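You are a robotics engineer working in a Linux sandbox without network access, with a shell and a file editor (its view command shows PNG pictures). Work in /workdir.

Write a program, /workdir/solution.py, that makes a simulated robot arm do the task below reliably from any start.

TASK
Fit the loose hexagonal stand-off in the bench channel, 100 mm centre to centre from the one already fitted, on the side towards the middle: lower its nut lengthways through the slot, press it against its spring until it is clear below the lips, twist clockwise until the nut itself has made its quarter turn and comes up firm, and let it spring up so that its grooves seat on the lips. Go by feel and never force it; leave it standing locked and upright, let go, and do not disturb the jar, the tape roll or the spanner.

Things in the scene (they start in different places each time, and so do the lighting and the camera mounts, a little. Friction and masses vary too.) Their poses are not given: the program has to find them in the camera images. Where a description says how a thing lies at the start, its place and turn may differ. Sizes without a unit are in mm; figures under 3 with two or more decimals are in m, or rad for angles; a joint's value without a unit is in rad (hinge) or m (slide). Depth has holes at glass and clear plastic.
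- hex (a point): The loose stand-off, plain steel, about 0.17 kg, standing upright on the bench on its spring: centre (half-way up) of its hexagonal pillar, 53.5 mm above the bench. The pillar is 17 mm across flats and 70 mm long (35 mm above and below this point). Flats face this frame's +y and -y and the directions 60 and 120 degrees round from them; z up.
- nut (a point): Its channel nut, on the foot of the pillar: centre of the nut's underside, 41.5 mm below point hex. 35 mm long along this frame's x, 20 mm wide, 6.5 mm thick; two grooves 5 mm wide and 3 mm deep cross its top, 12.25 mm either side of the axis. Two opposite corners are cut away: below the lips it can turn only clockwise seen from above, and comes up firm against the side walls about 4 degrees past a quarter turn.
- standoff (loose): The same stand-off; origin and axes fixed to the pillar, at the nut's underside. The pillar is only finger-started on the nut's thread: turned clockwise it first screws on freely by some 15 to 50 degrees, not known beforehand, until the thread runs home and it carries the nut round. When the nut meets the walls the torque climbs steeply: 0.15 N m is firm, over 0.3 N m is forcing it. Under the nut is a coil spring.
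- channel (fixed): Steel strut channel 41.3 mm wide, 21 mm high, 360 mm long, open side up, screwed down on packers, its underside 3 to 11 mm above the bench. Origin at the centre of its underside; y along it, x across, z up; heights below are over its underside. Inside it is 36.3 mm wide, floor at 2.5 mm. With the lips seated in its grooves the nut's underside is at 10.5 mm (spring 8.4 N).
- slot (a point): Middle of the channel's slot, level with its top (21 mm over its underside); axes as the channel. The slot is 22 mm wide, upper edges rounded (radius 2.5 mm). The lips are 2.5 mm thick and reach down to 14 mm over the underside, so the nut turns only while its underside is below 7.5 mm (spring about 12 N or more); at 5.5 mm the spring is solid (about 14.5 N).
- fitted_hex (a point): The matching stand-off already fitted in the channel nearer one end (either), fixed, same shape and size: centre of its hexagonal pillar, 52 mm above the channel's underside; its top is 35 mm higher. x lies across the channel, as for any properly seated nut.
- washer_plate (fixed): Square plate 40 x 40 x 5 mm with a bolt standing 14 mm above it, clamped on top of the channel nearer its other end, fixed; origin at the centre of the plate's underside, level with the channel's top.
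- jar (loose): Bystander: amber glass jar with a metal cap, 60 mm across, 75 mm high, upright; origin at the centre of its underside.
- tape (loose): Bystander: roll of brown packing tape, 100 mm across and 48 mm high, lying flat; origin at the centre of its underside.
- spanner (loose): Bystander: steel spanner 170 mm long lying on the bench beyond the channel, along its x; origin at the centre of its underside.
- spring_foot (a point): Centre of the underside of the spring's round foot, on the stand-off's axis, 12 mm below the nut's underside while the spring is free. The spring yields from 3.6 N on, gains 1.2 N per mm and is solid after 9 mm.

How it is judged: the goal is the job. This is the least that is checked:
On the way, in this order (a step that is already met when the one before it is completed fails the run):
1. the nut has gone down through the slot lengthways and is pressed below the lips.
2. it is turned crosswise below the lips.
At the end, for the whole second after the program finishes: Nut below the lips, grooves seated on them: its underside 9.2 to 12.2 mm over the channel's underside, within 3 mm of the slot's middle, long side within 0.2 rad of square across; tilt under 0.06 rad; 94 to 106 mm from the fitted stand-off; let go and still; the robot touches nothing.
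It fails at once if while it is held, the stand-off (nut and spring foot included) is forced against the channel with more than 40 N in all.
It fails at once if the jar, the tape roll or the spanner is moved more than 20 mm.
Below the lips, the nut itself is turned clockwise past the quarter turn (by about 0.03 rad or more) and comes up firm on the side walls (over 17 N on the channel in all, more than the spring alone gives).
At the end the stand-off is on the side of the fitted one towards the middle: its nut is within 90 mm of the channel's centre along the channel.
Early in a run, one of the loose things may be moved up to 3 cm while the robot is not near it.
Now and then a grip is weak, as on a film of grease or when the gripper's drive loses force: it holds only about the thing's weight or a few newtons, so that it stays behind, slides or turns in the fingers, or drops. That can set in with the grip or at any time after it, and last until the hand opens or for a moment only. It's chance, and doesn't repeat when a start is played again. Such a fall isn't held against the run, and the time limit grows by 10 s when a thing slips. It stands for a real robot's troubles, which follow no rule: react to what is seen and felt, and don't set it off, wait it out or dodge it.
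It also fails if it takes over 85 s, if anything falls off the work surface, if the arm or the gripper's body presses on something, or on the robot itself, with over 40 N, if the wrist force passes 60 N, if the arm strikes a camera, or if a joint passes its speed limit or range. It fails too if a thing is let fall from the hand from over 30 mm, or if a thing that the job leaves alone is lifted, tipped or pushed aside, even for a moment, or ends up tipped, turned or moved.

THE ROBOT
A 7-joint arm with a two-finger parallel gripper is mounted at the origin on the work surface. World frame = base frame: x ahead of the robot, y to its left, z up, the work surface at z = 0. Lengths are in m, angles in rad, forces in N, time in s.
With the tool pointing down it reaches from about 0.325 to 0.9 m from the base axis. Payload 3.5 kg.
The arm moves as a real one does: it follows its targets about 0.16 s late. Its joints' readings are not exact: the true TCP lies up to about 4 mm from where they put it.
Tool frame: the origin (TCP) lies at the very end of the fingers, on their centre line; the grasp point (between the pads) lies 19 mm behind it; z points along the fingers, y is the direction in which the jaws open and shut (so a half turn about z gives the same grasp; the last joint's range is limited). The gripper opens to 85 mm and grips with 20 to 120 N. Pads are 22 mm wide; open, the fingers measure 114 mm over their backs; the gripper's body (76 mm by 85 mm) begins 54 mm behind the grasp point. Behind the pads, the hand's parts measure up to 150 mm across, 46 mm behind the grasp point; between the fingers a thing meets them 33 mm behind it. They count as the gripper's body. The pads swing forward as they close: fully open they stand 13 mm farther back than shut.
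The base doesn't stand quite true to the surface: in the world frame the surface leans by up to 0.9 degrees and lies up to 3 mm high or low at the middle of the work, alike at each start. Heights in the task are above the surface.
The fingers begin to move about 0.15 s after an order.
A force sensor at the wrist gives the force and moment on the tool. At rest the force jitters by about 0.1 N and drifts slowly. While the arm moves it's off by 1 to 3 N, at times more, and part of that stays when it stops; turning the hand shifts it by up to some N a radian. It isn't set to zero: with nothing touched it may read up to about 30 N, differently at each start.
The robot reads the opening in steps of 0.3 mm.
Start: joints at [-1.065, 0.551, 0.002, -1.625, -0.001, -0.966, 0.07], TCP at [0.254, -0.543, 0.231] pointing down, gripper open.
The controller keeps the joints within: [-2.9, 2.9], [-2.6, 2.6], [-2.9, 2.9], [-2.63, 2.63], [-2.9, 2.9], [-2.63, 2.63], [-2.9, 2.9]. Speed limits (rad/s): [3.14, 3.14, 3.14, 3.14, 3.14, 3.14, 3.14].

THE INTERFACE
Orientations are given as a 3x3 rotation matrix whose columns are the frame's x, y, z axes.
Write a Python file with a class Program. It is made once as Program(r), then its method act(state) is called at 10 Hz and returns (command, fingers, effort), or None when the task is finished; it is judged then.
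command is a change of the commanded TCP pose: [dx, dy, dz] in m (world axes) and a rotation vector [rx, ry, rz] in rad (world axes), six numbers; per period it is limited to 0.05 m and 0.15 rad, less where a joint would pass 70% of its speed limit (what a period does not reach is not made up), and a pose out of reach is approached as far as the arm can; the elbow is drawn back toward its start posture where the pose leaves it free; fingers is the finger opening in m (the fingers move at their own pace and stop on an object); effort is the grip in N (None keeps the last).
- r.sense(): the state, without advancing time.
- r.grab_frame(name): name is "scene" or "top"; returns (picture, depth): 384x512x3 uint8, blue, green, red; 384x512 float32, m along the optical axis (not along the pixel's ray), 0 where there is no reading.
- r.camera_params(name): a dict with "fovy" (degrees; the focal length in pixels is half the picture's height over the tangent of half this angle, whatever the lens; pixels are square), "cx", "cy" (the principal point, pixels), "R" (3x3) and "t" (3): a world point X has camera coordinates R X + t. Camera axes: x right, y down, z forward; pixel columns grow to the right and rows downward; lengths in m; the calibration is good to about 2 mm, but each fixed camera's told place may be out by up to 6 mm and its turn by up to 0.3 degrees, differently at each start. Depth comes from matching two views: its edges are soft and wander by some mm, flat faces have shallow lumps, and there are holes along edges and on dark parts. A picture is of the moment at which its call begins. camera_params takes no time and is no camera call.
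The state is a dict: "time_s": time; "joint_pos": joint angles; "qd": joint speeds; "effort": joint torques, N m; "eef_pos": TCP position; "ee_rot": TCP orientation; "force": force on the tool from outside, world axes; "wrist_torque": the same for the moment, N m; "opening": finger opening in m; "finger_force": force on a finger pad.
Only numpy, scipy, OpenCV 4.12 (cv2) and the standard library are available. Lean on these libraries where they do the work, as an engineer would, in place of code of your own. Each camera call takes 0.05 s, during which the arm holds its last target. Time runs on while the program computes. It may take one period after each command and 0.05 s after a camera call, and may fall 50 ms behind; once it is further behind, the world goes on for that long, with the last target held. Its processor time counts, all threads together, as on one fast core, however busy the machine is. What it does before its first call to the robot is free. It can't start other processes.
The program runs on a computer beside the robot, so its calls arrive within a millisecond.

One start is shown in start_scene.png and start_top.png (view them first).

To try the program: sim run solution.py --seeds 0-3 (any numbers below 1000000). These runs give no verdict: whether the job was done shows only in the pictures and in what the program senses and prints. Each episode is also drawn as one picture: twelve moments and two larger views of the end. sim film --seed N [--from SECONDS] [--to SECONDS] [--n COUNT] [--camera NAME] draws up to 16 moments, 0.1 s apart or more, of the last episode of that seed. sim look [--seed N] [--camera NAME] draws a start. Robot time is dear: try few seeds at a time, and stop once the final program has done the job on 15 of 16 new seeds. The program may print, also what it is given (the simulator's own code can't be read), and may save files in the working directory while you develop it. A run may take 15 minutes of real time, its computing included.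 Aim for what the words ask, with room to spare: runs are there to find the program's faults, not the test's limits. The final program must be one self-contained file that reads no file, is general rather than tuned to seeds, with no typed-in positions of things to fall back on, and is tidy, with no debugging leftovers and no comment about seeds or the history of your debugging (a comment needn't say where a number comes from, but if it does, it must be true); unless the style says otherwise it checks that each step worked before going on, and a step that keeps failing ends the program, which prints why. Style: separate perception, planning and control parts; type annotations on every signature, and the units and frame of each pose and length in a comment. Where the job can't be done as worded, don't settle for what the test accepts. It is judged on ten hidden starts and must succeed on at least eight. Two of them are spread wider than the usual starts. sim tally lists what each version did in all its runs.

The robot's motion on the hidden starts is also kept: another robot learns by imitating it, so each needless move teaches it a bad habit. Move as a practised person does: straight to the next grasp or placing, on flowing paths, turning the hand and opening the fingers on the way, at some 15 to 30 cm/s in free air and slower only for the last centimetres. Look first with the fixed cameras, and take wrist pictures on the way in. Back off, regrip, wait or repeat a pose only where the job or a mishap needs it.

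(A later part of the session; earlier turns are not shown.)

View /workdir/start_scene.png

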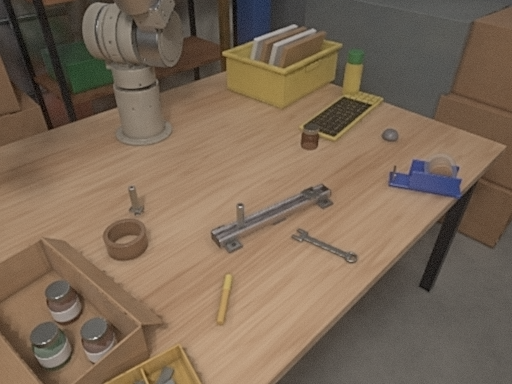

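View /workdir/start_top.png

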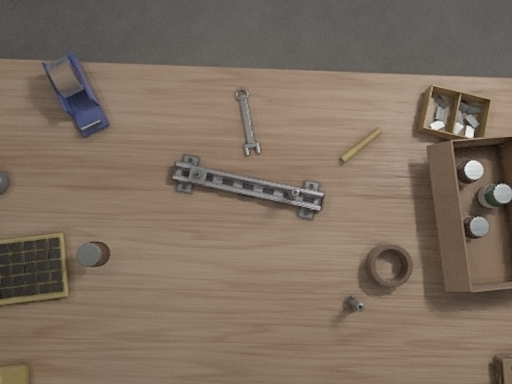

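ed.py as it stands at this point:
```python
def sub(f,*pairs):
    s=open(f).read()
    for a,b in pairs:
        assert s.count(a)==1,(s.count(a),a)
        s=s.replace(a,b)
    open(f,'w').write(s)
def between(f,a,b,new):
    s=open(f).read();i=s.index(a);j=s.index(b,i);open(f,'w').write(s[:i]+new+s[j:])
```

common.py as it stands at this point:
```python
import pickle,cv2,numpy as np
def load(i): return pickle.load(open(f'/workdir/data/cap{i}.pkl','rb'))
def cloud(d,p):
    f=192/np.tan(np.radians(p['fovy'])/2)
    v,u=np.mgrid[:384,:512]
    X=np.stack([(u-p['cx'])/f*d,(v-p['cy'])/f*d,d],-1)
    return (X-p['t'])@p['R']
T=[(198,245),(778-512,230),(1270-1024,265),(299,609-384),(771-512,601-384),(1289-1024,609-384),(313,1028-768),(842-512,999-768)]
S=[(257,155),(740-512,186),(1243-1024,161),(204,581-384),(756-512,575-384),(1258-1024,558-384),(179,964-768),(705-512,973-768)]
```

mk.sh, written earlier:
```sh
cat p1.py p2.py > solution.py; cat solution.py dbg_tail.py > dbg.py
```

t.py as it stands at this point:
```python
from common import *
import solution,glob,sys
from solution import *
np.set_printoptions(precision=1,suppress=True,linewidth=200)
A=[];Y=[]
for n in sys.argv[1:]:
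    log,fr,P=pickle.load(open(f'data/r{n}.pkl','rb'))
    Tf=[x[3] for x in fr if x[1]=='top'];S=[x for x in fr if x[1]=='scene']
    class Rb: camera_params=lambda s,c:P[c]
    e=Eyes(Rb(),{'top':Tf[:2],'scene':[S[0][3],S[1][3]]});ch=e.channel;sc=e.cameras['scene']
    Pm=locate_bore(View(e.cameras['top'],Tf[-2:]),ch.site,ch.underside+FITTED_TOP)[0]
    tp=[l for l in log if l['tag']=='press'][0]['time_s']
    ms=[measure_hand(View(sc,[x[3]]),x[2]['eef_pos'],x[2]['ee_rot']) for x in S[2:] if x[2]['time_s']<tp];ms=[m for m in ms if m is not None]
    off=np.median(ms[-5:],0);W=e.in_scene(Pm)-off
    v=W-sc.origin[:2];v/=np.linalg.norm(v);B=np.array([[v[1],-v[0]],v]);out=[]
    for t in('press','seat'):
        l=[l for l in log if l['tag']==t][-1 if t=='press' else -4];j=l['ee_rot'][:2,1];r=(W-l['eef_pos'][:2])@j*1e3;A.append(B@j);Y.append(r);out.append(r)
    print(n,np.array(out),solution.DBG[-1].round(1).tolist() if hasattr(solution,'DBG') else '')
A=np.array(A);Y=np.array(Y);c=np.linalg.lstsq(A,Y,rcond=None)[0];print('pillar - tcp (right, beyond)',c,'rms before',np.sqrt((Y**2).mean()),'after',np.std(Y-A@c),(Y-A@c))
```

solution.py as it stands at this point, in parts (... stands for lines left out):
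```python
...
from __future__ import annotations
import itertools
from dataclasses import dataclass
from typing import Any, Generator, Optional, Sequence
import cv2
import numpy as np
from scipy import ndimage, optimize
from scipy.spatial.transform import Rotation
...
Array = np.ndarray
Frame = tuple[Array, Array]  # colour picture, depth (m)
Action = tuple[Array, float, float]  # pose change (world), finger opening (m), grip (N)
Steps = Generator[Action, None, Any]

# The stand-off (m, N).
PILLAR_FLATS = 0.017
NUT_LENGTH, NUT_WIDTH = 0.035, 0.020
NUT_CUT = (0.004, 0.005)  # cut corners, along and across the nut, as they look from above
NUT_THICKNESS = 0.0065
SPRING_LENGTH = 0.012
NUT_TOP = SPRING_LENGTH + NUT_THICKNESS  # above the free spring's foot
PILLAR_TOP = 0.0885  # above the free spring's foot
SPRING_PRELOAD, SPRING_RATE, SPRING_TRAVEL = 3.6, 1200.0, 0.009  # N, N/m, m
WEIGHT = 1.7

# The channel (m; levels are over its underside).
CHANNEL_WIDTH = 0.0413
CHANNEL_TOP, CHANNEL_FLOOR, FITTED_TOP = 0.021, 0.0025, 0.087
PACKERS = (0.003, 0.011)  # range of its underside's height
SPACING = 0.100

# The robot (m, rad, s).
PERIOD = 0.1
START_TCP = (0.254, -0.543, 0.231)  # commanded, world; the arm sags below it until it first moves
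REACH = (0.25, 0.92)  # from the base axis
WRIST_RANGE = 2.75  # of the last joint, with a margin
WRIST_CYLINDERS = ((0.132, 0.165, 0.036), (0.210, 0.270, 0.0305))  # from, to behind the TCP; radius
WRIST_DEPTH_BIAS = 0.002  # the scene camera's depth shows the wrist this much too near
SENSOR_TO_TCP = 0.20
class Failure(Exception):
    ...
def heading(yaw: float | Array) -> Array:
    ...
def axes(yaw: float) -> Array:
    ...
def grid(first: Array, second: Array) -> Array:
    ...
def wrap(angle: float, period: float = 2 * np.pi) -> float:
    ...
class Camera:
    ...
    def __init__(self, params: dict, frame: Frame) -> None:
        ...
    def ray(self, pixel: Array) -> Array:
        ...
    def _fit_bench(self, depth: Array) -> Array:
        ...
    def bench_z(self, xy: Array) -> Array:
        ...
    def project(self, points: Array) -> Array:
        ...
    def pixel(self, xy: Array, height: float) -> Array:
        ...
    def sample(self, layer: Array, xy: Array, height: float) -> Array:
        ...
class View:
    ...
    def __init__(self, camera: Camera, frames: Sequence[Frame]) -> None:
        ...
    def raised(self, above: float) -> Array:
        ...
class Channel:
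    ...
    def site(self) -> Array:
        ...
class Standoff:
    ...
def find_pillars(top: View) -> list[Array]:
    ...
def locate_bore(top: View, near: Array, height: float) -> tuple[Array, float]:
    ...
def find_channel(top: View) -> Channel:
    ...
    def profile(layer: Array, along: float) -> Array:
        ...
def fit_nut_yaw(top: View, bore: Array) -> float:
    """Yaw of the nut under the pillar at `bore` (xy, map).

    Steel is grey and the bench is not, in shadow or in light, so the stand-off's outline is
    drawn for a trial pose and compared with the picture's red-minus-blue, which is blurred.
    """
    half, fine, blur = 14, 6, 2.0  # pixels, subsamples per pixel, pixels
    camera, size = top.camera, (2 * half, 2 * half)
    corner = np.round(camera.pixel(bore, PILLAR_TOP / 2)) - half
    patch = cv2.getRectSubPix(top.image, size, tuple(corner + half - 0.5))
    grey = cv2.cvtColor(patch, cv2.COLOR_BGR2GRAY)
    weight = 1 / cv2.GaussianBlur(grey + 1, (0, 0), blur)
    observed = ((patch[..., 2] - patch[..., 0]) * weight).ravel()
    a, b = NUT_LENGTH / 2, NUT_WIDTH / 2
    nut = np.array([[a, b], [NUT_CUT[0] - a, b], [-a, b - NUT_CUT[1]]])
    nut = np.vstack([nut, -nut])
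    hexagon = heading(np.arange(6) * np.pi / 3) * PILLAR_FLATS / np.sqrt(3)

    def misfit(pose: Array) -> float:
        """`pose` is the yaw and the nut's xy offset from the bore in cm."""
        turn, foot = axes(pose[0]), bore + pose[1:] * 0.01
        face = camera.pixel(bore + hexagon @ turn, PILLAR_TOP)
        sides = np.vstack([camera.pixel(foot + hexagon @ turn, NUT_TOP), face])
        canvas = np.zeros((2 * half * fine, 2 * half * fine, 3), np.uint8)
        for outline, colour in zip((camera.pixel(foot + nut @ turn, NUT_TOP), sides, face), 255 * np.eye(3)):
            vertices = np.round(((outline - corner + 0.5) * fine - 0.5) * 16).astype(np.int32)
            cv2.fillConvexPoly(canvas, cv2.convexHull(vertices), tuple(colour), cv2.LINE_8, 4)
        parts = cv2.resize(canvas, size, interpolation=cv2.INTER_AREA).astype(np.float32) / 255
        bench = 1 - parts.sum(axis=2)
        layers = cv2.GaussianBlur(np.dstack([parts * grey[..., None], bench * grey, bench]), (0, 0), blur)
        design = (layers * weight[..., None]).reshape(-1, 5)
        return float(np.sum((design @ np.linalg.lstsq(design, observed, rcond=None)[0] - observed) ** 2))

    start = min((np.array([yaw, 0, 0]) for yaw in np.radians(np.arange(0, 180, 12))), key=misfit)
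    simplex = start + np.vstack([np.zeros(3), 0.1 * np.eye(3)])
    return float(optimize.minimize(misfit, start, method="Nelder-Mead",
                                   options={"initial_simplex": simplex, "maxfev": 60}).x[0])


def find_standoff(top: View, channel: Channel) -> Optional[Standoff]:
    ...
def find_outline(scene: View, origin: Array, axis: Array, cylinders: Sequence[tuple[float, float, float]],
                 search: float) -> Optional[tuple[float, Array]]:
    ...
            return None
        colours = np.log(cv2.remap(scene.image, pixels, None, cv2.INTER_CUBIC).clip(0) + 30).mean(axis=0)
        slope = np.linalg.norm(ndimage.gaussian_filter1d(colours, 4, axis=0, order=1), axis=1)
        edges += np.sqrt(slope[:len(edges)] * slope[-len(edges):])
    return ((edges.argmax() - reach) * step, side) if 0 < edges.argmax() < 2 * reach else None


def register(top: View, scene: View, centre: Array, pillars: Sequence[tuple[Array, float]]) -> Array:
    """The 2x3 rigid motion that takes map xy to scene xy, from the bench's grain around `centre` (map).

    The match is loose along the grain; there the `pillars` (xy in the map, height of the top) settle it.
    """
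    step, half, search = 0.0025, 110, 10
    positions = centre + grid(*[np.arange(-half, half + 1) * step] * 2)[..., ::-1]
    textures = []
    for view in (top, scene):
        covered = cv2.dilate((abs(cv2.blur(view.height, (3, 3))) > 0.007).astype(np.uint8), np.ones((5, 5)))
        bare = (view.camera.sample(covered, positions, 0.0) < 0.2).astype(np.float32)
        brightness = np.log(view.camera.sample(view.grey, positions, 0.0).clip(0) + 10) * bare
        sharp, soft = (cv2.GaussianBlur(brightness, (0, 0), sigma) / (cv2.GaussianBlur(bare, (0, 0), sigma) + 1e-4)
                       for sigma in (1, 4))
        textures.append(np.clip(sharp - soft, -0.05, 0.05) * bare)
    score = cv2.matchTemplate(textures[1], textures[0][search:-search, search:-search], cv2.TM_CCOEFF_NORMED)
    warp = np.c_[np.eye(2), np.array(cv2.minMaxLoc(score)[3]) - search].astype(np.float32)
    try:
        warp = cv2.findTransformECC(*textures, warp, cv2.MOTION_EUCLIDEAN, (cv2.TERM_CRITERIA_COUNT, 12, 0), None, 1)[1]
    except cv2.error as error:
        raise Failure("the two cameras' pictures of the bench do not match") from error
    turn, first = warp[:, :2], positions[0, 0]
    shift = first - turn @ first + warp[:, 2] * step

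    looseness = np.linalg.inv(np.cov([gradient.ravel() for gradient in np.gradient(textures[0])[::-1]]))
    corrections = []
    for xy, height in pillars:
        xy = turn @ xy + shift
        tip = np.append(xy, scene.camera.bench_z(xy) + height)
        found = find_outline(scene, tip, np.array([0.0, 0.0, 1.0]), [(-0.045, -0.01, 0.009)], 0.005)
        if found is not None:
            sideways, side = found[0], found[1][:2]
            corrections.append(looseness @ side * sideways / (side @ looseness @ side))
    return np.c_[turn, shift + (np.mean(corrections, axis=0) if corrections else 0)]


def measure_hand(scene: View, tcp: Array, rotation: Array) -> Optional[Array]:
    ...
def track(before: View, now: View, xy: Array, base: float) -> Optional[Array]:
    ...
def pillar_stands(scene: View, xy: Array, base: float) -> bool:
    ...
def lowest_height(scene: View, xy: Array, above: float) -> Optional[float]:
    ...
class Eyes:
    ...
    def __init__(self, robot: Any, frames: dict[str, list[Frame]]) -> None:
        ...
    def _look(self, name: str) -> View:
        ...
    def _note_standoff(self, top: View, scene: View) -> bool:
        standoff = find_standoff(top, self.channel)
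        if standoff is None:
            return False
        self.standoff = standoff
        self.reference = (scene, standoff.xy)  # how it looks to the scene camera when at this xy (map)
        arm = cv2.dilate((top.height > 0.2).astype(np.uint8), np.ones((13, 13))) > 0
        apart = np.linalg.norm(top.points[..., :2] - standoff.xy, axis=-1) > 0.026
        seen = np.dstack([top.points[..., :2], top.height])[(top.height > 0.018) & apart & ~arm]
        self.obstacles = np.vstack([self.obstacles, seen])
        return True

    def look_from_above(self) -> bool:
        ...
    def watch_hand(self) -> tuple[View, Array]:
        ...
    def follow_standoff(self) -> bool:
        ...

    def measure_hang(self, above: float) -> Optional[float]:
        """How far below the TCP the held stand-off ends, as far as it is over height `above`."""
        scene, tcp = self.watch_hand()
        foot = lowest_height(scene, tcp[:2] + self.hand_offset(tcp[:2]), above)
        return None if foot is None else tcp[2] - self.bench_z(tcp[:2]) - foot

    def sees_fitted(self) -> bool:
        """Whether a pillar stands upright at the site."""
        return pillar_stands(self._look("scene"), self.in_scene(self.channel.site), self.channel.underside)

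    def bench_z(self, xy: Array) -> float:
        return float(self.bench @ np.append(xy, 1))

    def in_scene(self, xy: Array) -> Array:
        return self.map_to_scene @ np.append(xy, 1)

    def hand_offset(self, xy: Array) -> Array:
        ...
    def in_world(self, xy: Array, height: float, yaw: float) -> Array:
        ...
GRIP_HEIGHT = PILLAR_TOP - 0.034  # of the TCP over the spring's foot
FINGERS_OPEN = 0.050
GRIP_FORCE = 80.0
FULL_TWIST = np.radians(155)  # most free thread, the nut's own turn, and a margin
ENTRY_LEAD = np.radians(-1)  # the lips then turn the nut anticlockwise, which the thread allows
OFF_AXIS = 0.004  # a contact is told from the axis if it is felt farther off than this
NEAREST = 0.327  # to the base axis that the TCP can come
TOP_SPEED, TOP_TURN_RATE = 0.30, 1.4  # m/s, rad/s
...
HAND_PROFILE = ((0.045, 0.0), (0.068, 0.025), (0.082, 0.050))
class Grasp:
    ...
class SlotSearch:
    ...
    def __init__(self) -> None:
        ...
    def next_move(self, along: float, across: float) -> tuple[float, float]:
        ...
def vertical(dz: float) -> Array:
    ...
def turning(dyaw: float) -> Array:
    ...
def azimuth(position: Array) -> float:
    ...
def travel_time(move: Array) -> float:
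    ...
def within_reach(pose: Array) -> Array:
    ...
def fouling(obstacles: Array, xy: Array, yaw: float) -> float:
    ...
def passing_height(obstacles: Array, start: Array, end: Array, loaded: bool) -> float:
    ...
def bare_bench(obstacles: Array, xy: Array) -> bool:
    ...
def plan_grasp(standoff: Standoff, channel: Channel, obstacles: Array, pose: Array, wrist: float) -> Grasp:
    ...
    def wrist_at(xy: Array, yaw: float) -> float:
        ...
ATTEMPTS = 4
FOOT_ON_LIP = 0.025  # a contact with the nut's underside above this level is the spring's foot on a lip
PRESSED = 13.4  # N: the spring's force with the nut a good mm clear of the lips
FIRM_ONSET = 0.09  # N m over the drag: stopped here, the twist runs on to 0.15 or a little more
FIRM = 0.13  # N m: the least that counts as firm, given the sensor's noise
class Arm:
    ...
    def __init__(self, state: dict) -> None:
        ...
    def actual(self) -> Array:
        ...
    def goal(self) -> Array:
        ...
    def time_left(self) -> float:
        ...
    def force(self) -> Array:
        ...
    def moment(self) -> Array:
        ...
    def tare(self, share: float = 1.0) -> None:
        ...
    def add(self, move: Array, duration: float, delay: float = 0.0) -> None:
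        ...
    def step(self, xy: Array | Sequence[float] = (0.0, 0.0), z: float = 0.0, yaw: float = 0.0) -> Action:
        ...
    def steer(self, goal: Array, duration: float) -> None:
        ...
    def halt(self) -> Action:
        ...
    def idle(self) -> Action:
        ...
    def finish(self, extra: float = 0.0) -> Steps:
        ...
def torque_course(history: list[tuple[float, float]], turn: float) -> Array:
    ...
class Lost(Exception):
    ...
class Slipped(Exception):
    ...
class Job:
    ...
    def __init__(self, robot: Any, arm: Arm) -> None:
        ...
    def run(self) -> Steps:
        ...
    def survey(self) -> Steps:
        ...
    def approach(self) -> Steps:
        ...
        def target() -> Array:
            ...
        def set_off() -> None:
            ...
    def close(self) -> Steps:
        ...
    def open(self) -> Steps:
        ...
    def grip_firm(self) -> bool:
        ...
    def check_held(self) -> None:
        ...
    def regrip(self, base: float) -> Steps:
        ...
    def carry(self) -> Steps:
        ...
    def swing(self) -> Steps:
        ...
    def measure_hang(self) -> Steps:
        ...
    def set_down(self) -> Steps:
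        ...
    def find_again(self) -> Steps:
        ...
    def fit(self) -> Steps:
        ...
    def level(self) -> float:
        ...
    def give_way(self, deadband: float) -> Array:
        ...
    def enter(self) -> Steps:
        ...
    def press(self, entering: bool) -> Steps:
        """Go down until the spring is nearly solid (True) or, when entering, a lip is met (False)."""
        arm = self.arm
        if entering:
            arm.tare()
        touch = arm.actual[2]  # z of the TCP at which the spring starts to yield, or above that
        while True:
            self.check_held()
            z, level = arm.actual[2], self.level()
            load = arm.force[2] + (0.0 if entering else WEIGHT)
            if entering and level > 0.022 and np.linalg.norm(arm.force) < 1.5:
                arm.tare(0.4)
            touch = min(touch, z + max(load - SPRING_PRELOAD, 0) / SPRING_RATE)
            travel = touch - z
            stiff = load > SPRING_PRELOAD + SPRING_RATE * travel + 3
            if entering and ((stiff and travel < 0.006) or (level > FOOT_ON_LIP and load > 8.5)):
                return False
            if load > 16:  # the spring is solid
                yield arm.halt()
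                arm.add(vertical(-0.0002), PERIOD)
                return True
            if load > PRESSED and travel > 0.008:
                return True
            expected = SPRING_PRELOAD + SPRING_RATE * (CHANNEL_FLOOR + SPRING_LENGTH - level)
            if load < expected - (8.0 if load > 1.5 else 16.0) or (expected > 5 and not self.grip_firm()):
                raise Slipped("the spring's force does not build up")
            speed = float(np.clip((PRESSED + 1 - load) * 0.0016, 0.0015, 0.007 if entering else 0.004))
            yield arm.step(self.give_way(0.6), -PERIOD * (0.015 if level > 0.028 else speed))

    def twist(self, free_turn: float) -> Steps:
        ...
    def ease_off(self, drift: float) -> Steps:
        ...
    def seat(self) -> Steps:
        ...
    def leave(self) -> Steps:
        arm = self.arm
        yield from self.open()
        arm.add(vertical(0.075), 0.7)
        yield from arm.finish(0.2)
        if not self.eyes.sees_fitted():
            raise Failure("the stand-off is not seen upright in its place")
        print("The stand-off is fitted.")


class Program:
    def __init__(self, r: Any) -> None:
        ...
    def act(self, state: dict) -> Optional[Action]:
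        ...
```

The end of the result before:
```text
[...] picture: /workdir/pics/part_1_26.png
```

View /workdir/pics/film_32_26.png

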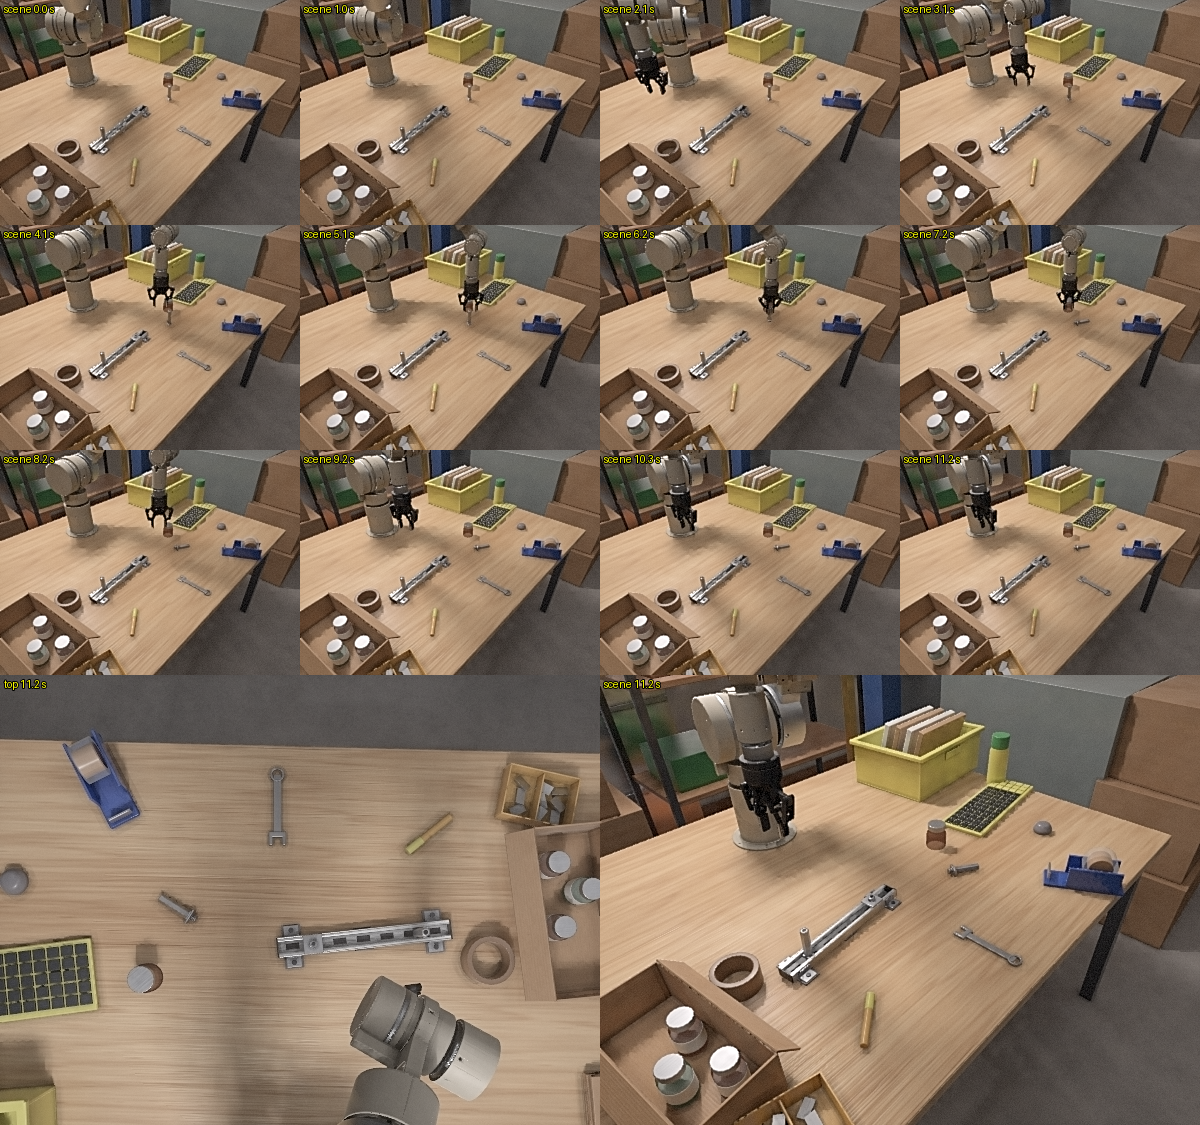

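```bash
cd /workdir; python3 - <<'E'
from ed import *
sub('p2.py',('''            if load > 16:  # the spring is solid
                yield arm.halt()
                arm.add(vertical(-0.0002), PERIOD)
                return True
            if load > PRESSED and travel > 0.008:
                return True
''','''            if load > 16:  # the spring is solid
                arm.add(vertical(0.0006), PERIOD)
                yield from arm.finish(0.2)
                return True
            if load > PRESSED + (0.0 if travel > 0.008 else 0.7):  # with less travel, part of it may be friction
                return True
'''),
('''        if not self.eyes.sees_fitted():
            raise Failure("the stand-off is not seen upright in its place")
        print("The stand-off is fitted.")
''','''        spacing = self.eyes.measure_spacing()
        if spacing is None:
            raise Failure("the stand-off is not seen upright in its place")
        if abs(spacing - SPACING) > SPACING_TOLERANCE:
            raise Failure(f"the stand-off is locked, but {spacing * 1000:.0f} mm from the fitted one")
        print(f"The stand-off is fitted, {spacing * 1000:.0f} mm from the other.")
'''))
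between('p1.py','    def sees_fitted','    def bench_z(self, xy: Array) -> float','''    def measure_spacing(self) -> Optional[float]:
        """Distance from the fitted stand-off to the one at the site; None if none stands there."""
        scene, channel = self._look("scene"), self.channel
        if not pillar_stands(scene, self.in_scene(channel.site), channel.underside):
            return None
        along = []
        for xy in (channel.fitted, channel.site):
            found = find_pillar_outline(scene, self.in_scene(xy), channel.underside + FITTED_TOP)
            along.append(0.0 if found is None else found[0] / (found[1][:2] @ heading(channel.yaw)))
        return SPACING + along[1] - along[0]

''')
sub('p1.py',('''        xy = turn @ xy + shift
        tip = np.append(xy, scene.camera.bench_z(xy) + height)
        found = find_outline(scene, tip, np.array([0.0, 0.0, 1.0]), [(-0.045, -0.01, 0.009)], 0.005)
''','''        found = find_pillar_outline(scene, turn @ xy + shift, height)
'''),
('''def register(''','''def find_pillar_outline(scene: View, xy: Array, height: float) -> Optional[tuple[float, Array]]:
    """As find_outline, for the upper part of a pillar expected at xy (scene) with its top at `height`."""
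    tip = np.append(xy, scene.camera.bench_z(xy) + height)
    return find_outline(scene, tip, np.array([0.0, 0.0, 1.0]), [(-0.04, -0.01, 0.009)], 0.006)


def register('''),
("SPACING = 0.100","SPACING, SPACING_TOLERANCE = 0.100, 0.006"),
("axis=-1) > 0.026","axis=-1) > 0.032"),
('''    weight = 1 / cv2.GaussianBlur(grey + 1, (0, 0), blur)
''','''    near = np.zeros(size, np.float32)
    for height, radius in ((NUT_TOP, 12), (PILLAR_TOP, 8)):  # pixels; other things close by are left out
        cv2.circle(near, tuple(np.round(camera.pixel(bore, height) - corner).astype(int)), radius, 1.0, -1)
    weight = near / cv2.GaussianBlur(grey + 1, (0, 0), blur)
'''),
("NUT_THICKNESS = 0.0065\n",""),("NUT_TOP = SPRING_LENGTH + NUT_THICKNESS","NUT_TOP = 0.0185"),
("SPRING_PRELOAD, SPRING_RATE, SPRING_TRAVEL = 3.6, 1200.0, 0.009  # N, N/m, m","SPRING_PRELOAD, SPRING_RATE = 3.6, 1200.0  # N, N/m"),
("CHANNEL_WIDTH = 0.0413\n",""))
E
sh mk.sh; cat > t.py <<'E'
from common import *
import solution,glob,sys
from solution import *
np.set_printoptions(precision=1,suppress=True,linewidth=200)
for n in sys.argv[1:]:
    log,fr,P=pickle.load(open(f'data/r{n}.pkl','rb'))
    Tf=[x[3] for x in fr if x[1]=='top'];S=[x for x in fr if x[1]=='scene']
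    class Rb:
        camera_params=lambda s,c:P[c]
        grab_frame=lambda s,c:S[-2][3]
    e=Eyes(Rb(),{'top':Tf[:2],'scene':[S[0][3],S[1][3]]});ch=e.channel
    Pm=locate_bore(View(e.cameras['top'],Tf[-2:]),ch.site,ch.underside+FITTED_TOP)[0]
    print(n,'true %.1f'%(np.linalg.norm(Pm-ch.fitted)*1e3),'scene %.1f'%(e.measure_spacing()*1e3),'bare',bare_bench(e.obstacles,e.standoff.xy),len(e.obstacles))
for i in range(8):
    D=load(i);tc=Camera(D['top_p'],D['top'][0]);top=View(tc,D['top'][:2]);print('%.1f'%np.degrees(find_standoff(top,find_channel(top)).yaw),end=' ')
E
python3 t.py 1905 8541 2189 8970 3411 0505 6340 0443 8602 4095 1178 9697 2412 6706 7172; cat solution.py
```

```text
1905 true 104.4 scene 96.6 bare True 15560
8541 true 98.0 scene 96.6 bare True 16067
2189 true 101.0 scene 104.3 bare True 15825
8970 true 102.0 scene 102.6 bare True 15881
3411 true 100.8 scene 99.4 bare True 16207
0505 true 100.1 scene 98.5 bare True 15244
6340 true 99.6 scene 101.4 bare True 16325
0443 true 100.8 scene 100.6 bare True 15069
8602 true 99.6 scene 101.0 bare True 15585
4095 true 100.1 scene 100.7 bare True 16707
1178 true 100.0 scene 100.6 bare True 16196
9697 true 97.2 scene 99.6 bare True 16010
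2412 true 100.8 scene 101.9 bare True 15742
6706 true 99.0 scene 104.3 bare True 15548
7172 true 97.1 scene 97.1 bare True 15384
30.4 80.8 165.7 158.4 111.5 70.0 121.5 108.3 """Fit a spring-nut stand-off into a strut channel, 100 mm from the one already fitted.

Units are m, rad, N, N m and s throughout; a yaw is anticlockwise seen from above.
Frames:
  world   the robot's base frame, as its joint readings give it;
  map     the world as the top camera's calibration gives it (some mm off the world);
  scene   the world as the scene camera's calibration gives it (likewise);
  tool    origin at the TCP, z along the fingers, y across the jaws.
A "height" is measured up from the bench, whatever the frame.
"""
from __future__ import annotations

import itertools
from dataclasses import dataclass
from typing import Any, Generator, Optional, Sequence

import cv2
import numpy as np
from scipy import ndimage, optimize
from scipy.spatial.transform import Rotation

cv2.setNumThreads(1)

Array = np.ndarray
Frame = tuple[Array, Array]  # colour picture, depth (m)
Action = tuple[Array, float, float]  # pose change (world), finger opening (m), grip (N)
Steps = Generator[Action, None, Any]

# The stand-off (m, N).
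PILLAR_FLATS = 0.017
NUT_LENGTH, NUT_WIDTH = 0.035, 0.020
NUT_CUT = (0.004, 0.005)  # cut corners, along and across the nut, as they look from above
SPRING_LENGTH = 0.012
NUT_TOP = 0.0185  # above the free spring's foot
PILLAR_TOP = 0.0885  # above the free spring's foot
SPRING_PRELOAD, SPRING_RATE = 3.6, 1200.0  # N, N/m
WEIGHT = 1.7

# The channel (m; levels are over its underside).
CHANNEL_TOP, CHANNEL_FLOOR, FITTED_TOP = 0.021, 0.0025, 0.087
PACKERS = (0.003, 0.011)  # range of its underside's height
SPACING, SPACING_TOLERANCE = 0.100, 0.006

# The robot (m, rad, s).
PERIOD = 0.1
START_TCP = (0.254, -0.543, 0.231)  # commanded, world; the arm sags below it until it first moves
REACH = (0.25, 0.92)  # from the base axis
WRIST_RANGE = 2.75  # of the last joint, with a margin
WRIST_CYLINDERS = ((0.132, 0.165, 0.036), (0.210, 0.270, 0.0305))  # from, to behind the TCP; radius
WRIST_DEPTH_BIAS = 0.002  # the scene camera's depth shows the wrist this much too near
SENSOR_TO_TCP = 0.20


class Failure(Exception):
    """A step cannot be done; the message says why."""


def heading(yaw: float | Array) -> Array:
    """Horizontal unit vector(s) at the given yaw."""
    return np.stack([np.cos(yaw), np.sin(yaw)], axis=-1)


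def axes(yaw: float) -> Array:
    """Rows: the horizontal unit vectors along the yaw and to its left."""
    return heading(np.array([yaw, yaw + np.pi / 2]))


def grid(first: Array, second: Array) -> Array:
    """All pairs of the two coordinates, shape (len(first), len(second), 2)."""
    return np.stack(np.meshgrid(first, second, indexing="ij"), axis=-1)


def wrap(angle: float, period: float = 2 * np.pi) -> float:
    """The angle's equivalent nearest to zero."""
    return (angle + period / 2) % period - period / 2


# --------------------------------------------------------------------------- perception


class Camera:
    """A fixed pinhole camera. Points are in its own idea of the world (map or scene), m."""

    def __init__(self, params: dict, frame: Frame) -> None:
        rows, columns = frame[1].shape
        self.rotation, self.translation = np.asarray(params["R"]), np.asarray(params["t"])
        self.origin = -self.rotation.T @ self.translation
        self.focal = rows / 2 / np.tan(np.radians(params["fovy"]) / 2)  # pixels
        self.centre = np.array([params["cx"], params["cy"]])  # pixels
        self.rays = self.ray(grid(np.arange(rows), np.arange(columns))[..., ::-1]).astype(np.float32)
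        self.bench = self._fit_bench(frame[1])  # z = bench . (x, y, 1)

    def ray(self, pixel: Array) -> Array:
        """Direction through a pixel, scaled to unit depth."""
        return (pixel - self.centre) / self.focal @ self.rotation[:2] + self.rotation[2]

    def _fit_bench(self, depth: Array) -> Array:
        points = (self.origin + self.rays[::4, ::4] * depth[::4, ::4, None]).reshape(-1, 3)
        x, y, z = points.T
        points = points[(abs(z) < 0.025) & (abs(y) < x) & (x > REACH[0]) & (np.hypot(x, y) < REACH[1])]
        design = np.c_[points[:, :2], np.ones(len(points))]
        inliers = np.ones(len(points), bool)
        for _ in range(6):
            plane = np.linalg.lstsq(design[inliers], points[inliers, 2], rcond=None)[0]
            error = points[:, 2] - design @ plane
            inliers = abs(error) < 2.5 * error[inliers].std()
        return plane

    def bench_z(self, xy: Array) -> Array:
        return xy @ self.bench[:2] + self.bench[2]

    def project(self, points: Array) -> Array:
        local = points @ self.rotation.T + self.translation
        return local[..., :2] / local[..., 2:] * self.focal + self.centre

    def pixel(self, xy: Array, height: float) -> Array:
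        """Pixel of the point at this height over the bench position xy."""
        return self.project(np.concatenate([xy, (self.bench_z(xy) + height)[..., None]], axis=-1))

    def sample(self, layer: Array, xy: Array, height: float) -> Array:
        """An image layer, rectified onto a grid of positions at one height."""
        return cv2.remap(layer.astype(np.float32), self.pixel(xy, height).astype(np.float32), None, cv2.INTER_CUBIC)


class View:
    """The mean of some frames of one camera, with a point and a height for each pixel."""

    def __init__(self, camera: Camera, frames: Sequence[Frame]) -> None:
        self.camera = camera
        self.image = sum(picture.astype(np.float32) for picture, _ in frames) / len(frames)
        self.grey = cv2.cvtColor(self.image, cv2.COLOR_BGR2GRAY)
        readings = sum((depth > 0).astype(np.float32) for _, depth in frames)
        depth = sum(depth for _, depth in frames) / np.maximum(readings, 1)
        self.valid = readings > 0
        self.points = camera.origin.astype(np.float32) + camera.rays * depth[..., None]
        normal = np.append(-camera.bench[:2], 1).astype(np.float32)
        self.height = np.where(self.valid, self.points @ normal - np.float32(camera.bench[2]), 0)

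    def raised(self, above: float) -> Array:
        """Rows of x, y, height of all that stands higher than `above`."""
        mask = self.height > above
        return np.c_[self.points[mask][:, :2], self.height[mask]]


@dataclass
class Channel:
    fitted: Array  # axis of the fitted stand-off, xy, map
    yaw: float  # along the channel, from the fitted stand-off towards the middle
    underside: float  # height

    @property
    def site(self) -> Array:
        """Where the loose stand-off belongs, xy, map."""
        return self.fitted + SPACING * heading(self.yaw)


@dataclass
class Standoff:
    xy: Array  # its axis, map
    yaw: float  # of the nut's length, to within a half turn
    base: float = 0.0  # height of what it stands on


def find_pillars(top: View) -> list[Array]:
    """Positions (xy, map) of the slim, tall things with a bore in their top."""
    labels, _ = ndimage.label(cv2.morphologyEx((top.height > 0.055).astype(np.uint8), cv2.MORPH_CLOSE, np.ones((3, 3))))
    pillars = []
    for label, box in enumerate(ndimage.find_objects(labels), 1):
        blob = (labels[box] == label) & (top.height[box] > 0.055)
        if not 10 < blob.sum() < 250:
            continue
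        heights, xy = top.height[box][blob], top.points[box][blob][:, :2]
        peak = np.percentile(heights, 90)
        centre = xy[heights > peak - 0.012].mean(axis=0)
        if 0.07 < peak < 0.11 and np.ptp(xy, axis=0).max() < 0.042 and REACH[0] < np.hypot(*centre) < REACH[1]:
            if locate_bore(top, centre, peak)[1] > 0.68:
                pillars.append(centre)
    return pillars


def locate_bore(top: View, near: Array, height: float) -> tuple[Array, float]:
    """Centre (xy, map) of the dark bore in a pillar's top, and how well it matches (0 to 1)."""
    step, half = 0.0004, 19
    positions = near + grid(*[np.arange(-42, 43) * step] * 2)
    patch = np.log(top.camera.sample(top.grey, positions, height).clip(0) + 20)
    radius = np.linalg.norm(grid(*[np.arange(-half, half + 1) * step] * 2), axis=-1).astype(np.float32)
    template, face = np.clip((radius - 0.002) / 0.004, 0, 1), (radius < 0.0075).astype(np.float32)
    score = np.nan_to_num(cv2.matchTemplate(patch, template, cv2.TM_CCOEFF_NORMED, mask=face), posinf=0)
    row, column = np.unravel_index(score.argmax(), score.shape)
    return positions[row + half, column + half], float(score[row, column])


def find_channel(top: View) -> Channel:
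    """The channel is the long raised strip that runs on both sides of one of the pillars."""
    camera, rail_height = top.camera, np.mean(PACKERS) + CHANNEL_TOP
    raised = ((top.height > 0.012) & (top.height < 0.05)).astype(np.float32)
    rails = grid(np.r_[-0.05:-0.02:0.005, 0.025:0.23:0.005], np.array([-0.016, 0.016, -0.045, 0.045]))
    yaws = np.radians(np.arange(0, 360, 2))
    turned = np.array([rails @ axes(yaw) for yaw in yaws])
    best = (0.0, np.zeros(2), 0.0)
    for pillar in find_pillars(top):
        hits = camera.sample(raised, pillar + turned.reshape(len(yaws), -1, 2), rail_height)
        score = hits.reshape(len(yaws), -1, 4).mean(axis=1) @ [0.5, 0.5, -0.5, -0.5]
        if score.max() > best[0]:
            best = (score.max(), pillar, yaws[score.argmax()])
    score, pillar, yaw = best
    if score < 0.5:
        raise Failure("no channel with a fitted stand-off is in view")

    # Averaged along the true direction, the picture of the rails is at its sharpest.
    strip = grid(np.arange(-0.05, 0.26, 0.003), np.arange(-0.03, 0.0301, 0.001))

    def profile(layer: Array, along: float) -> Array:
        return camera.sample(layer, pillar + strip @ axes(along), rail_height)

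    brightness = np.log(top.grey + 20)
    for span in (0.09, 0.012):
        yaws = yaw + np.linspace(-span, span, 17)
        yaw = yaws[np.argmax([np.sum(np.diff(profile(brightness, y).mean(axis=0)) ** 2) for y in yaws])]
    section = np.median(profile(top.height, yaw), axis=0)
    rail_top = np.mean([side.max() for side in np.array_split(section, 2)])
    underside = float(np.clip(rail_top + 0.003 - CHANNEL_TOP, *PACKERS))  # soft depth lowers thin rails
    return Channel(locate_bore(top, pillar, underside + FITTED_TOP)[0], float(yaw), underside)


def fit_nut_yaw(top: View, bore: Array) -> float:
    """Yaw of the nut under the pillar at `bore` (xy, map).

    Steel is grey and the bench is not, in shadow or in light, so the stand-off's outline is
    drawn for a trial pose and compared with the picture's red-minus-blue, which is blurred.
    """
    half, fine, blur = 14, 6, 2.0  # pixels, subsamples per pixel, pixels
    camera, size = top.camera, (2 * half, 2 * half)
    corner = np.round(camera.pixel(bore, PILLAR_TOP / 2)) - half
    patch = cv2.getRectSubPix(top.image, size, tuple(corner + half - 0.5))
    grey = cv2.cvtColor(patch, cv2.COLOR_BGR2GRAY)
    near = np.zeros(size, np.float32)
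    for height, radius in ((NUT_TOP, 12), (PILLAR_TOP, 8)):  # pixels; other things close by are left out
        cv2.circle(near, tuple(np.round(camera.pixel(bore, height) - corner).astype(int)), radius, 1.0, -1)
    weight = near / cv2.GaussianBlur(grey + 1, (0, 0), blur)
    observed = ((patch[..., 2] - patch[..., 0]) * weight).ravel()
    a, b = NUT_LENGTH / 2, NUT_WIDTH / 2
    nut = np.array([[a, b], [NUT_CUT[0] - a, b], [-a, b - NUT_CUT[1]]])
    nut = np.vstack([nut, -nut])
    hexagon = heading(np.arange(6) * np.pi / 3) * PILLAR_FLATS / np.sqrt(3)

    def misfit(pose: Array) -> float:
        """`pose` is the yaw and the nut's xy offset from the bore in cm."""
        turn, foot = axes(pose[0]), bore + pose[1:] * 0.01
        face = camera.pixel(bore + hexagon @ turn, PILLAR_TOP)
        sides = np.vstack([camera.pixel(foot + hexagon @ turn, NUT_TOP), face])
        canvas = np.zeros((2 * half * fine, 2 * half * fine, 3), np.uint8)
        for outline, colour in zip((camera.pixel(foot + nut @ turn, NUT_TOP), sides, face), 255 * np.eye(3)):
            vertices = np.round(((outline - corner + 0.5) * fine - 0.5) * 16).astype(np.int32)
            cv2.fillConvexPoly(canvas, cv2.convexHull(vertices), tuple(colour), cv2.LINE_8, 4)
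        parts = cv2.resize(canvas, size, interpolation=cv2.INTER_AREA).astype(np.float32) / 255
        bench = 1 - parts.sum(axis=2)
        layers = cv2.GaussianBlur(np.dstack([parts * grey[..., None], bench * grey, bench]), (0, 0), blur)
        design = (layers * weight[..., None]).reshape(-1, 5)
        return float(np.sum((design @ np.linalg.lstsq(design, observed, rcond=None)[0] - observed) ** 2))

    start = min((np.array([yaw, 0, 0]) for yaw in np.radians(np.arange(0, 180, 12))), key=misfit)
    simplex = start + np.vstack([np.zeros(3), 0.1 * np.eye(3)])
    return float(optimize.minimize(misfit, start, method="Nelder-Mead",
                                   options={"initial_simplex": simplex, "maxfev": 60}).x[0])


def find_standoff(top: View, channel: Channel) -> Optional[Standoff]:
    """The loose stand-off, if it stands upright in plain view."""
    for pillar in find_pillars(top):
        if np.linalg.norm(pillar - channel.fitted) < 0.015:
            continue
        around = top.camera.sample(top.height, pillar + grid(*[np.linspace(-0.03, 0.03, 13)] * 2), NUT_TOP)
        if around.max() > 0.15:
            continue
        along, across = (pillar - channel.fitted) @ axes(channel.yaw).T
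        if abs(across) < 0.008 and 0 < along < 2 * SPACING:  # it stands in the slot
            base = channel.underside + CHANNEL_FLOOR
            return Standoff(locate_bore(top, pillar, base + PILLAR_TOP)[0], channel.yaw, base)
        if np.median(around) < 0.03:
            bore = locate_bore(top, pillar, PILLAR_TOP)[0]
            return Standoff(bore, fit_nut_yaw(top, bore))
    return None


def find_outline(scene: View, origin: Array, axis: Array, cylinders: Sequence[tuple[float, float, float]],
                 search: float) -> Optional[tuple[float, Array]]:
    """How far sideways (m, at most `search`) coaxial cylinders appear from where they are expected.

    Each cylinder is (from, to, radius), along the unit `axis` from `origin` (scene). Also returns
    the sideways unit vector, which for an axis pointing up is to the right in the picture.
    """
    camera, step = scene.camera, 0.0004
    side = np.cross(origin - camera.origin, axis)
< truncated lines 310-792 >
...       eyes.follow_standoff()
            if arm.time_left < 0.75 and np.linalg.norm((target() - arm.goal)[:2]) > 0.008:
                set_off()
            arm.steer(target(), max(0.3, arm.time_left - 0.5))
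            yield arm.step()
        self.hang = GRIP_HEIGHT

    def close(self) -> Steps:
        """Close the fingers until they hold the pillar."""
        arm = self.arm
        for _ in range(3):
            arm.opening = 0.0
            for _ in range(10):
                yield arm.step()
                if self.grip_firm() or arm.state["opening"] < 0.005:
                    break
            self.check_held()
            if self.grip_firm():
                return
            print("The grip is weak: closing again.")
            yield from self.open()
        raise Failure("the fingers do not grip firmly")

    def open(self) -> Steps:
        self.arm.opening = FINGERS_OPEN
        for _ in range(10):
            yield self.arm.step()
            if self.arm.state["opening"] > 0.03:
                return
        raise Failure("the fingers do not open")

    def grip_firm(self) -> bool:
        return self.arm.state["finger_force"] > 0.87 * GRIP_FORCE

    def check_held(self) -> None:
        if not PILLAR_FLATS - 0.004 < self.arm.state["opening"] < PILLAR_FLATS + 0.005:
            raise Lost("the pillar is not between the pads")

    def regrip(self, base: float) -> Steps:
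        """Let go of the stand-off, which stands on height `base`, and take hold of it anew."""
        arm = self.arm
        yield arm.halt()
        yield from self.open()
        self.hang = GRIP_HEIGHT
        arm.add(vertical(self.eyes.bench_z(arm.pose[:2]) + base + self.hang - arm.pose[2]), 0.4)
        if self.twist_history and self.entry_yaw - arm.pose[3] > FULL_TWIST - 0.05:
            arm.add(turning(np.pi / 3), 1.2)  # back to the next pair of flats
        yield from arm.finish(0.1)
        arm.tare()
        yield from self.close()

    def carry(self) -> Steps:
        """Bring the stand-off over the slot; if the grip gives way over the bare bench, renew it there."""
        for _ in range(ATTEMPTS):
            if (yield from self.swing()):
                return
            print("The grip is giving way: setting the stand-off down.")
            yield from self.set_down()
            yield from self.regrip(0.0)
        raise Failure("the grip keeps giving way")

    def swing(self) -> Steps:
        """Lift the stand-off and swing it to just over the slot, nut lengthways; False if it should be set down."""
        arm, eyes, channel = self.arm, self.eyes, self.eyes.channel
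        rim = channel.underside + CHANNEL_TOP
        hover = self.hang + rim + 0.002
        height = max(passing_height(eyes.obstacles, arm.pose[:2], channel.site, True), hover + 0.014)
        lift = vertical(eyes.bench_z(arm.pose[:2]) + height - arm.pose[2])
        move = eyes.in_world(channel.site, height, self.entry_yaw) - lift - arm.pose
        lifting, swinging = travel_time(lift), travel_time(move)
        arm.add(lift, lifting)
        arm.add(move, swinging, lifting - 0.2)
        arm.add(vertical(hover - height), 0.7, lifting + swinging - 0.4)
        lifted = arm.time_left - lifting - PERIOD / 2
        hangs = []
        arm.tare()
        while arm.strokes:
            self.check_held()
            if np.linalg.norm(arm.force) > 12:
                yield arm.halt()
                break
            sliding = not self.grip_firm()
            if 0.35 < arm.time_left < 0.75:
                hangs.append(eyes.measure_hang(rim + 0.005) or self.hang)
            elif lifted - PERIOD < arm.time_left <= lifted and bare_bench(eyes.obstacles, arm.pose[:2]):
                sliding |= (eyes.measure_hang(0.008) or self.hang) > self.hang + 0.012
            if sliding and bare_bench(eyes.obstacles, arm.pose[:2]) and bare_bench(eyes.obstacles, arm.actual[:2]):
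                return False
            arm.steer(eyes.in_world(channel.site, hover, self.entry_yaw), max(0.2, arm.time_left - 0.1))
            yield arm.step()
        if len(hangs) < 4 or np.median(hangs) > self.hang + 0.01:
            yield from self.measure_hang()
        return True

    def measure_hang(self) -> Steps:
        """Rise clear of the channel, see how far the stand-off now hangs down, and come back over the slot."""
        arm, eyes, channel = self.arm, self.eyes, self.eyes.channel
        rim = channel.underside + CHANNEL_TOP
        rise = vertical(max(eyes.bench_z(channel.site) + rim + PILLAR_TOP + 0.012 - arm.pose[2], 0.02))
        arm.add(rise, travel_time(rise))
        yield from arm.finish()
        move = eyes.in_world(channel.site, 0.0, self.entry_yaw) - arm.pose
        move[2] = 0
        arm.add(move, travel_time(move))
        hangs = []
        while arm.strokes:
            self.check_held()
            if arm.time_left < 0.45:
                hangs.append(eyes.measure_hang(rim + 0.005) or self.hang)
            yield arm.step()
        self.hang = float(np.median(hangs))
        print(f"The stand-off now hangs {self.hang * 1000:.0f} mm below the fingertips.")
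        arm.steer(eyes.in_world(channel.site, self.hang + rim + 0.005, self.entry_yaw), 0.8)
        yield from arm.finish()

    def set_down(self) -> Steps:
        """Go straight down until the spring's foot is on the bench."""
        arm = self.arm
        arm.strokes = []
        arm.tare()
        lowest = self.eyes.bench_z(arm.pose[:2]) + self.hang - 0.0015
        yield arm.step(z=min(arm.actual[2] - arm.pose[2], 0.0))
        while arm.pose[2] > lowest + 1e-6 and arm.force[2] < 7:
            self.check_held()
            yield arm.step(z=max(lowest - arm.pose[2], -0.0035))
        for _ in range(2):
            if arm.force[2] < 7:
                yield arm.step()

    def find_again(self) -> Steps:
        """Let go, move the arm out of the top camera's way, and find the stand-off anew."""
        arm, eyes = self.arm, self.eyes
        arm.opening = FINGERS_OPEN
        yield arm.halt()
        rise = vertical(max(eyes.bench_z(arm.pose[:2]) + PILLAR_TOP + 0.06 - arm.pose[2], 0.0))
        aside = np.append(START_TCP, arm.pose[3]) - rise - arm.pose
        aside[:2] *= min(1.0, 0.4 / np.linalg.norm(aside[:2]))
        aside[3] = azimuth(arm.pose + aside) - azimuth(arm.pose)
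        arm.add(rise, travel_time(rise), 0.2)
        arm.add(aside, travel_time(aside), travel_time(rise))
        yield from arm.finish(0.1)
        if not eyes.look_from_above():
            raise Failure("the stand-off is no longer standing")

    # Fitting.

    def fit(self) -> Steps:
        """Press, twist and seat; after a slip the stand-off is gripped anew where it stands in the channel."""
        for attempt in range(ATTEMPTS):
            try:
                if attempt:
                    yield from self.regrip(self.eyes.channel.underside + CHANNEL_FLOOR)
                    yield from self.press(entering=False)
                else:
                    yield from self.enter()
                yield from self.twist(np.radians(85 if attempt else 100))
                yield from self.seat()
                return
            except Slipped as slip:
                print(f"Gripping afresh: {slip}.")
        raise Failure("the nut does not lock in the channel")

    def level(self) -> float:
        """Estimated level of the nut's underside over the channel's underside."""
        channel = self.eyes.channel
        return self.arm.actual[2] - self.hang + SPRING_LENGTH - self.eyes.bench_z(channel.site) - channel.underside

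    def give_way(self, deadband: float) -> Array:
        """A step (xy, world) across the channel that yields to a push of more than `deadband` N."""
        across = axes(self.eyes.channel.yaw)[1]
        push = self.arm.force[:2] @ across
        return across * np.clip((push - np.clip(push, -deadband, deadband)) * 8e-5, -4e-4, 4e-4)

    def enter(self) -> Steps:
        """Lower the nut through the slot and press it below the lips, moving off any lip that it meets."""
        arm, frame, search = self.arm, axes(self.eyes.channel.yaw), SlotSearch()
        for _ in range(10):
            if (yield from self.press(entering=True)):
                return
            on_foot = self.level() > FOOT_ON_LIP
            loads = [(arm.force, arm.moment)]
            yield arm.halt()
            loads.append((arm.force, arm.moment))
            arm.add(vertical(0.008 if on_foot else 0.002), 0.3)
            yield arm.step()
            loads.append((arm.force, arm.moment))
            force, moment = np.mean(loads, axis=0)
            lever = SENSOR_TO_TCP + self.hang - SPRING_LENGTH
            along, across = frame @ (np.array([-moment[1], moment[0]]) - lever * force[:2]) / force[2]
            print(f"Met a lip {along * 1000:+.0f} mm along and {across * 1000:+.0f} mm across from the axis.")
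            if on_foot and abs(across) < OFF_AXIS:  # the floor, then: the stand-off hangs lower than thought
                yield from self.measure_hang()
                continue
            shift, turn = search.next_move(0.0 if on_foot else along, across)
            self.entry_yaw += turn
            arm.add(np.array([*shift * frame[1], 0.0, turn]), max(0.3, 2 * abs(turn)))
            yield from arm.finish(0.2)
        raise Failure("the nut does not pass through the slot")

    def press(self, entering: bool) -> Steps:
        """Go down until the spring is nearly solid (True) or, when entering, a lip is met (False)."""
        arm = self.arm
        if entering:
            arm.tare()
        touch = arm.actual[2]  # z of the TCP at which the spring starts to yield, or above that
        while True:
            self.check_held()
            z, level = arm.actual[2], self.level()
            load = arm.force[2] + (0.0 if entering else WEIGHT)
            if entering and level > 0.022 and np.linalg.norm(arm.force) < 1.5:
                arm.tare(0.4)
            touch = min(touch, z + max(load - SPRING_PRELOAD, 0) / SPRING_RATE)
            travel = touch - z
            stiff = load > SPRING_PRELOAD + SPRING_RATE * travel + 3
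            if entering and ((stiff and travel < 0.006) or (level > FOOT_ON_LIP and load > 8.5)):
                return False
            if load > 16:  # the spring is solid
                arm.add(vertical(0.0006), PERIOD)
                yield from arm.finish(0.2)
                return True
            if load > PRESSED + (0.0 if travel > 0.008 else 0.7):  # with less travel, part of it may be friction
                return True
            expected = SPRING_PRELOAD + SPRING_RATE * (CHANNEL_FLOOR + SPRING_LENGTH - level)
            if load < expected - (8.0 if load > 1.5 else 16.0) or (expected > 5 and not self.grip_firm()):
                raise Slipped("the spring's force does not build up")
            speed = float(np.clip((PRESSED + 1 - load) * 0.0016, 0.0015, 0.007 if entering else 0.004))
            yield arm.step(self.give_way(0.6), -PERIOD * (0.015 if level > 0.028 else speed))

    def twist(self, free_turn: float) -> Steps:
        """Turn clockwise, briskly for `free_turn` and then by feel, until the nut comes up firm; then ease off."""
        arm, history = self.arm, self.twist_history
        rate, firm, pressing, previous = 0.0, FIRM_ONSET, arm.force[2], arm.state["wrist_torque"][2]
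        while self.entry_yaw - arm.pose[3] < FULL_TWIST:
            self.check_held()
            turn, moment = self.entry_yaw - arm.actual[3], arm.state["wrist_torque"][2]
            lead = arm.actual[3] - arm.pose[3]  # of the command over the hand
            feeling = turn > free_turn - 0.1
            slipping = arm.force[2] < pressing - 3 or not self.grip_firm()
            if slipping or (moment - previous > 0.09 and not feeling) or np.linalg.norm(arm.force) > 25:
                yield arm.step(yaw=lead + 0.03)
                raise Slipped("the grip has given way" if slipping else "the nut catches")
            history.append((turn, moment))
            previous, pressing = moment, pressing + 0.1 * (arm.force[2] - pressing)
            unloaded, drift = torque_course(history, turn) if feeling else (moment, 0.0)
            if moment - unloaded > firm:
                torque = yield from self.ease_off(drift)
                print(f"Came up against {torque:.2f} N m after {np.degrees(turn):.0f} degrees.")
                if torque > FIRM:
                    return
                rate, firm, previous = 0.0, firm + 0.03, arm.state["wrist_torque"][2]
                continue
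            ahead = free_turn - (self.entry_yaw - arm.pose[3])
            rate = min(rate + 0.2, 0.7, 0.13 + 2 * max(ahead, 0))
            advance = rate * PERIOD if moment - unloaded < firm / 2 else min(0.016 - lead, 0.006)
            yield arm.step(self.give_way(1.5), yaw=-advance)
        raise Slipped("the wrist has no turn left")

    def ease_off(self, drift: float) -> Steps:
        """Stop, and turn back until the nut is unloaded; returns the torque (N m) that this took off.

        `drift` is the slope of the sensor's zero, N m per rad of clockwise turn.
        """
        arm, torques = self.arm, []
        arm.add(turning(0.07), 0.3, PERIOD)
        for _ in range(6):
            yield arm.step(self.give_way(1.5))
            torques.append(arm.state["wrist_torque"][2] + drift * arm.actual[3])
        return max(torques) - np.mean(torques[-2:])

    def seat(self) -> Steps:
        """Let the spring lift the nut until the lips take its force; only the grooves let it rise 3 to 5 mm."""
        arm = self.arm
        start, unloaded = arm.actual[2], arm.force[2] - 8.5
        while arm.force[2] > min(unloaded, 4.0) and arm.actual[2] - start < 0.008:
            self.check_held()
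            yield arm.step(self.give_way(1.5), 0.00035)
        rise = arm.actual[2] - start
        print(f"The nut rose {rise * 1000:.1f} mm.")
        if not 0.003 < rise < 0.0068:
            raise Slipped("the grooves have not seated")

    def leave(self) -> Steps:
        arm = self.arm
        yield from self.open()
        arm.add(vertical(0.075), 0.7)
        yield from arm.finish(0.2)
        spacing = self.eyes.measure_spacing()
        if spacing is None:
            raise Failure("the stand-off is not seen upright in its place")
        if abs(spacing - SPACING) > SPACING_TOLERANCE:
            raise Failure(f"the stand-off is locked, but {spacing * 1000:.0f} mm from the fitted one")
        print(f"The stand-off is fitted, {spacing * 1000:.0f} mm from the other.")


class Program:
    def __init__(self, r: Any) -> None:
        self.arm = Arm(r.sense())
        self.job = Job(r, self.arm)
        self.steps = self.job.run()

    def act(self, state: dict) -> Optional[Action]:
        self.arm.state = state
        try:
            return next(self.steps, None)
        except Failure as failure:
            print(f"Stopped: {failure}.")
            return None
```

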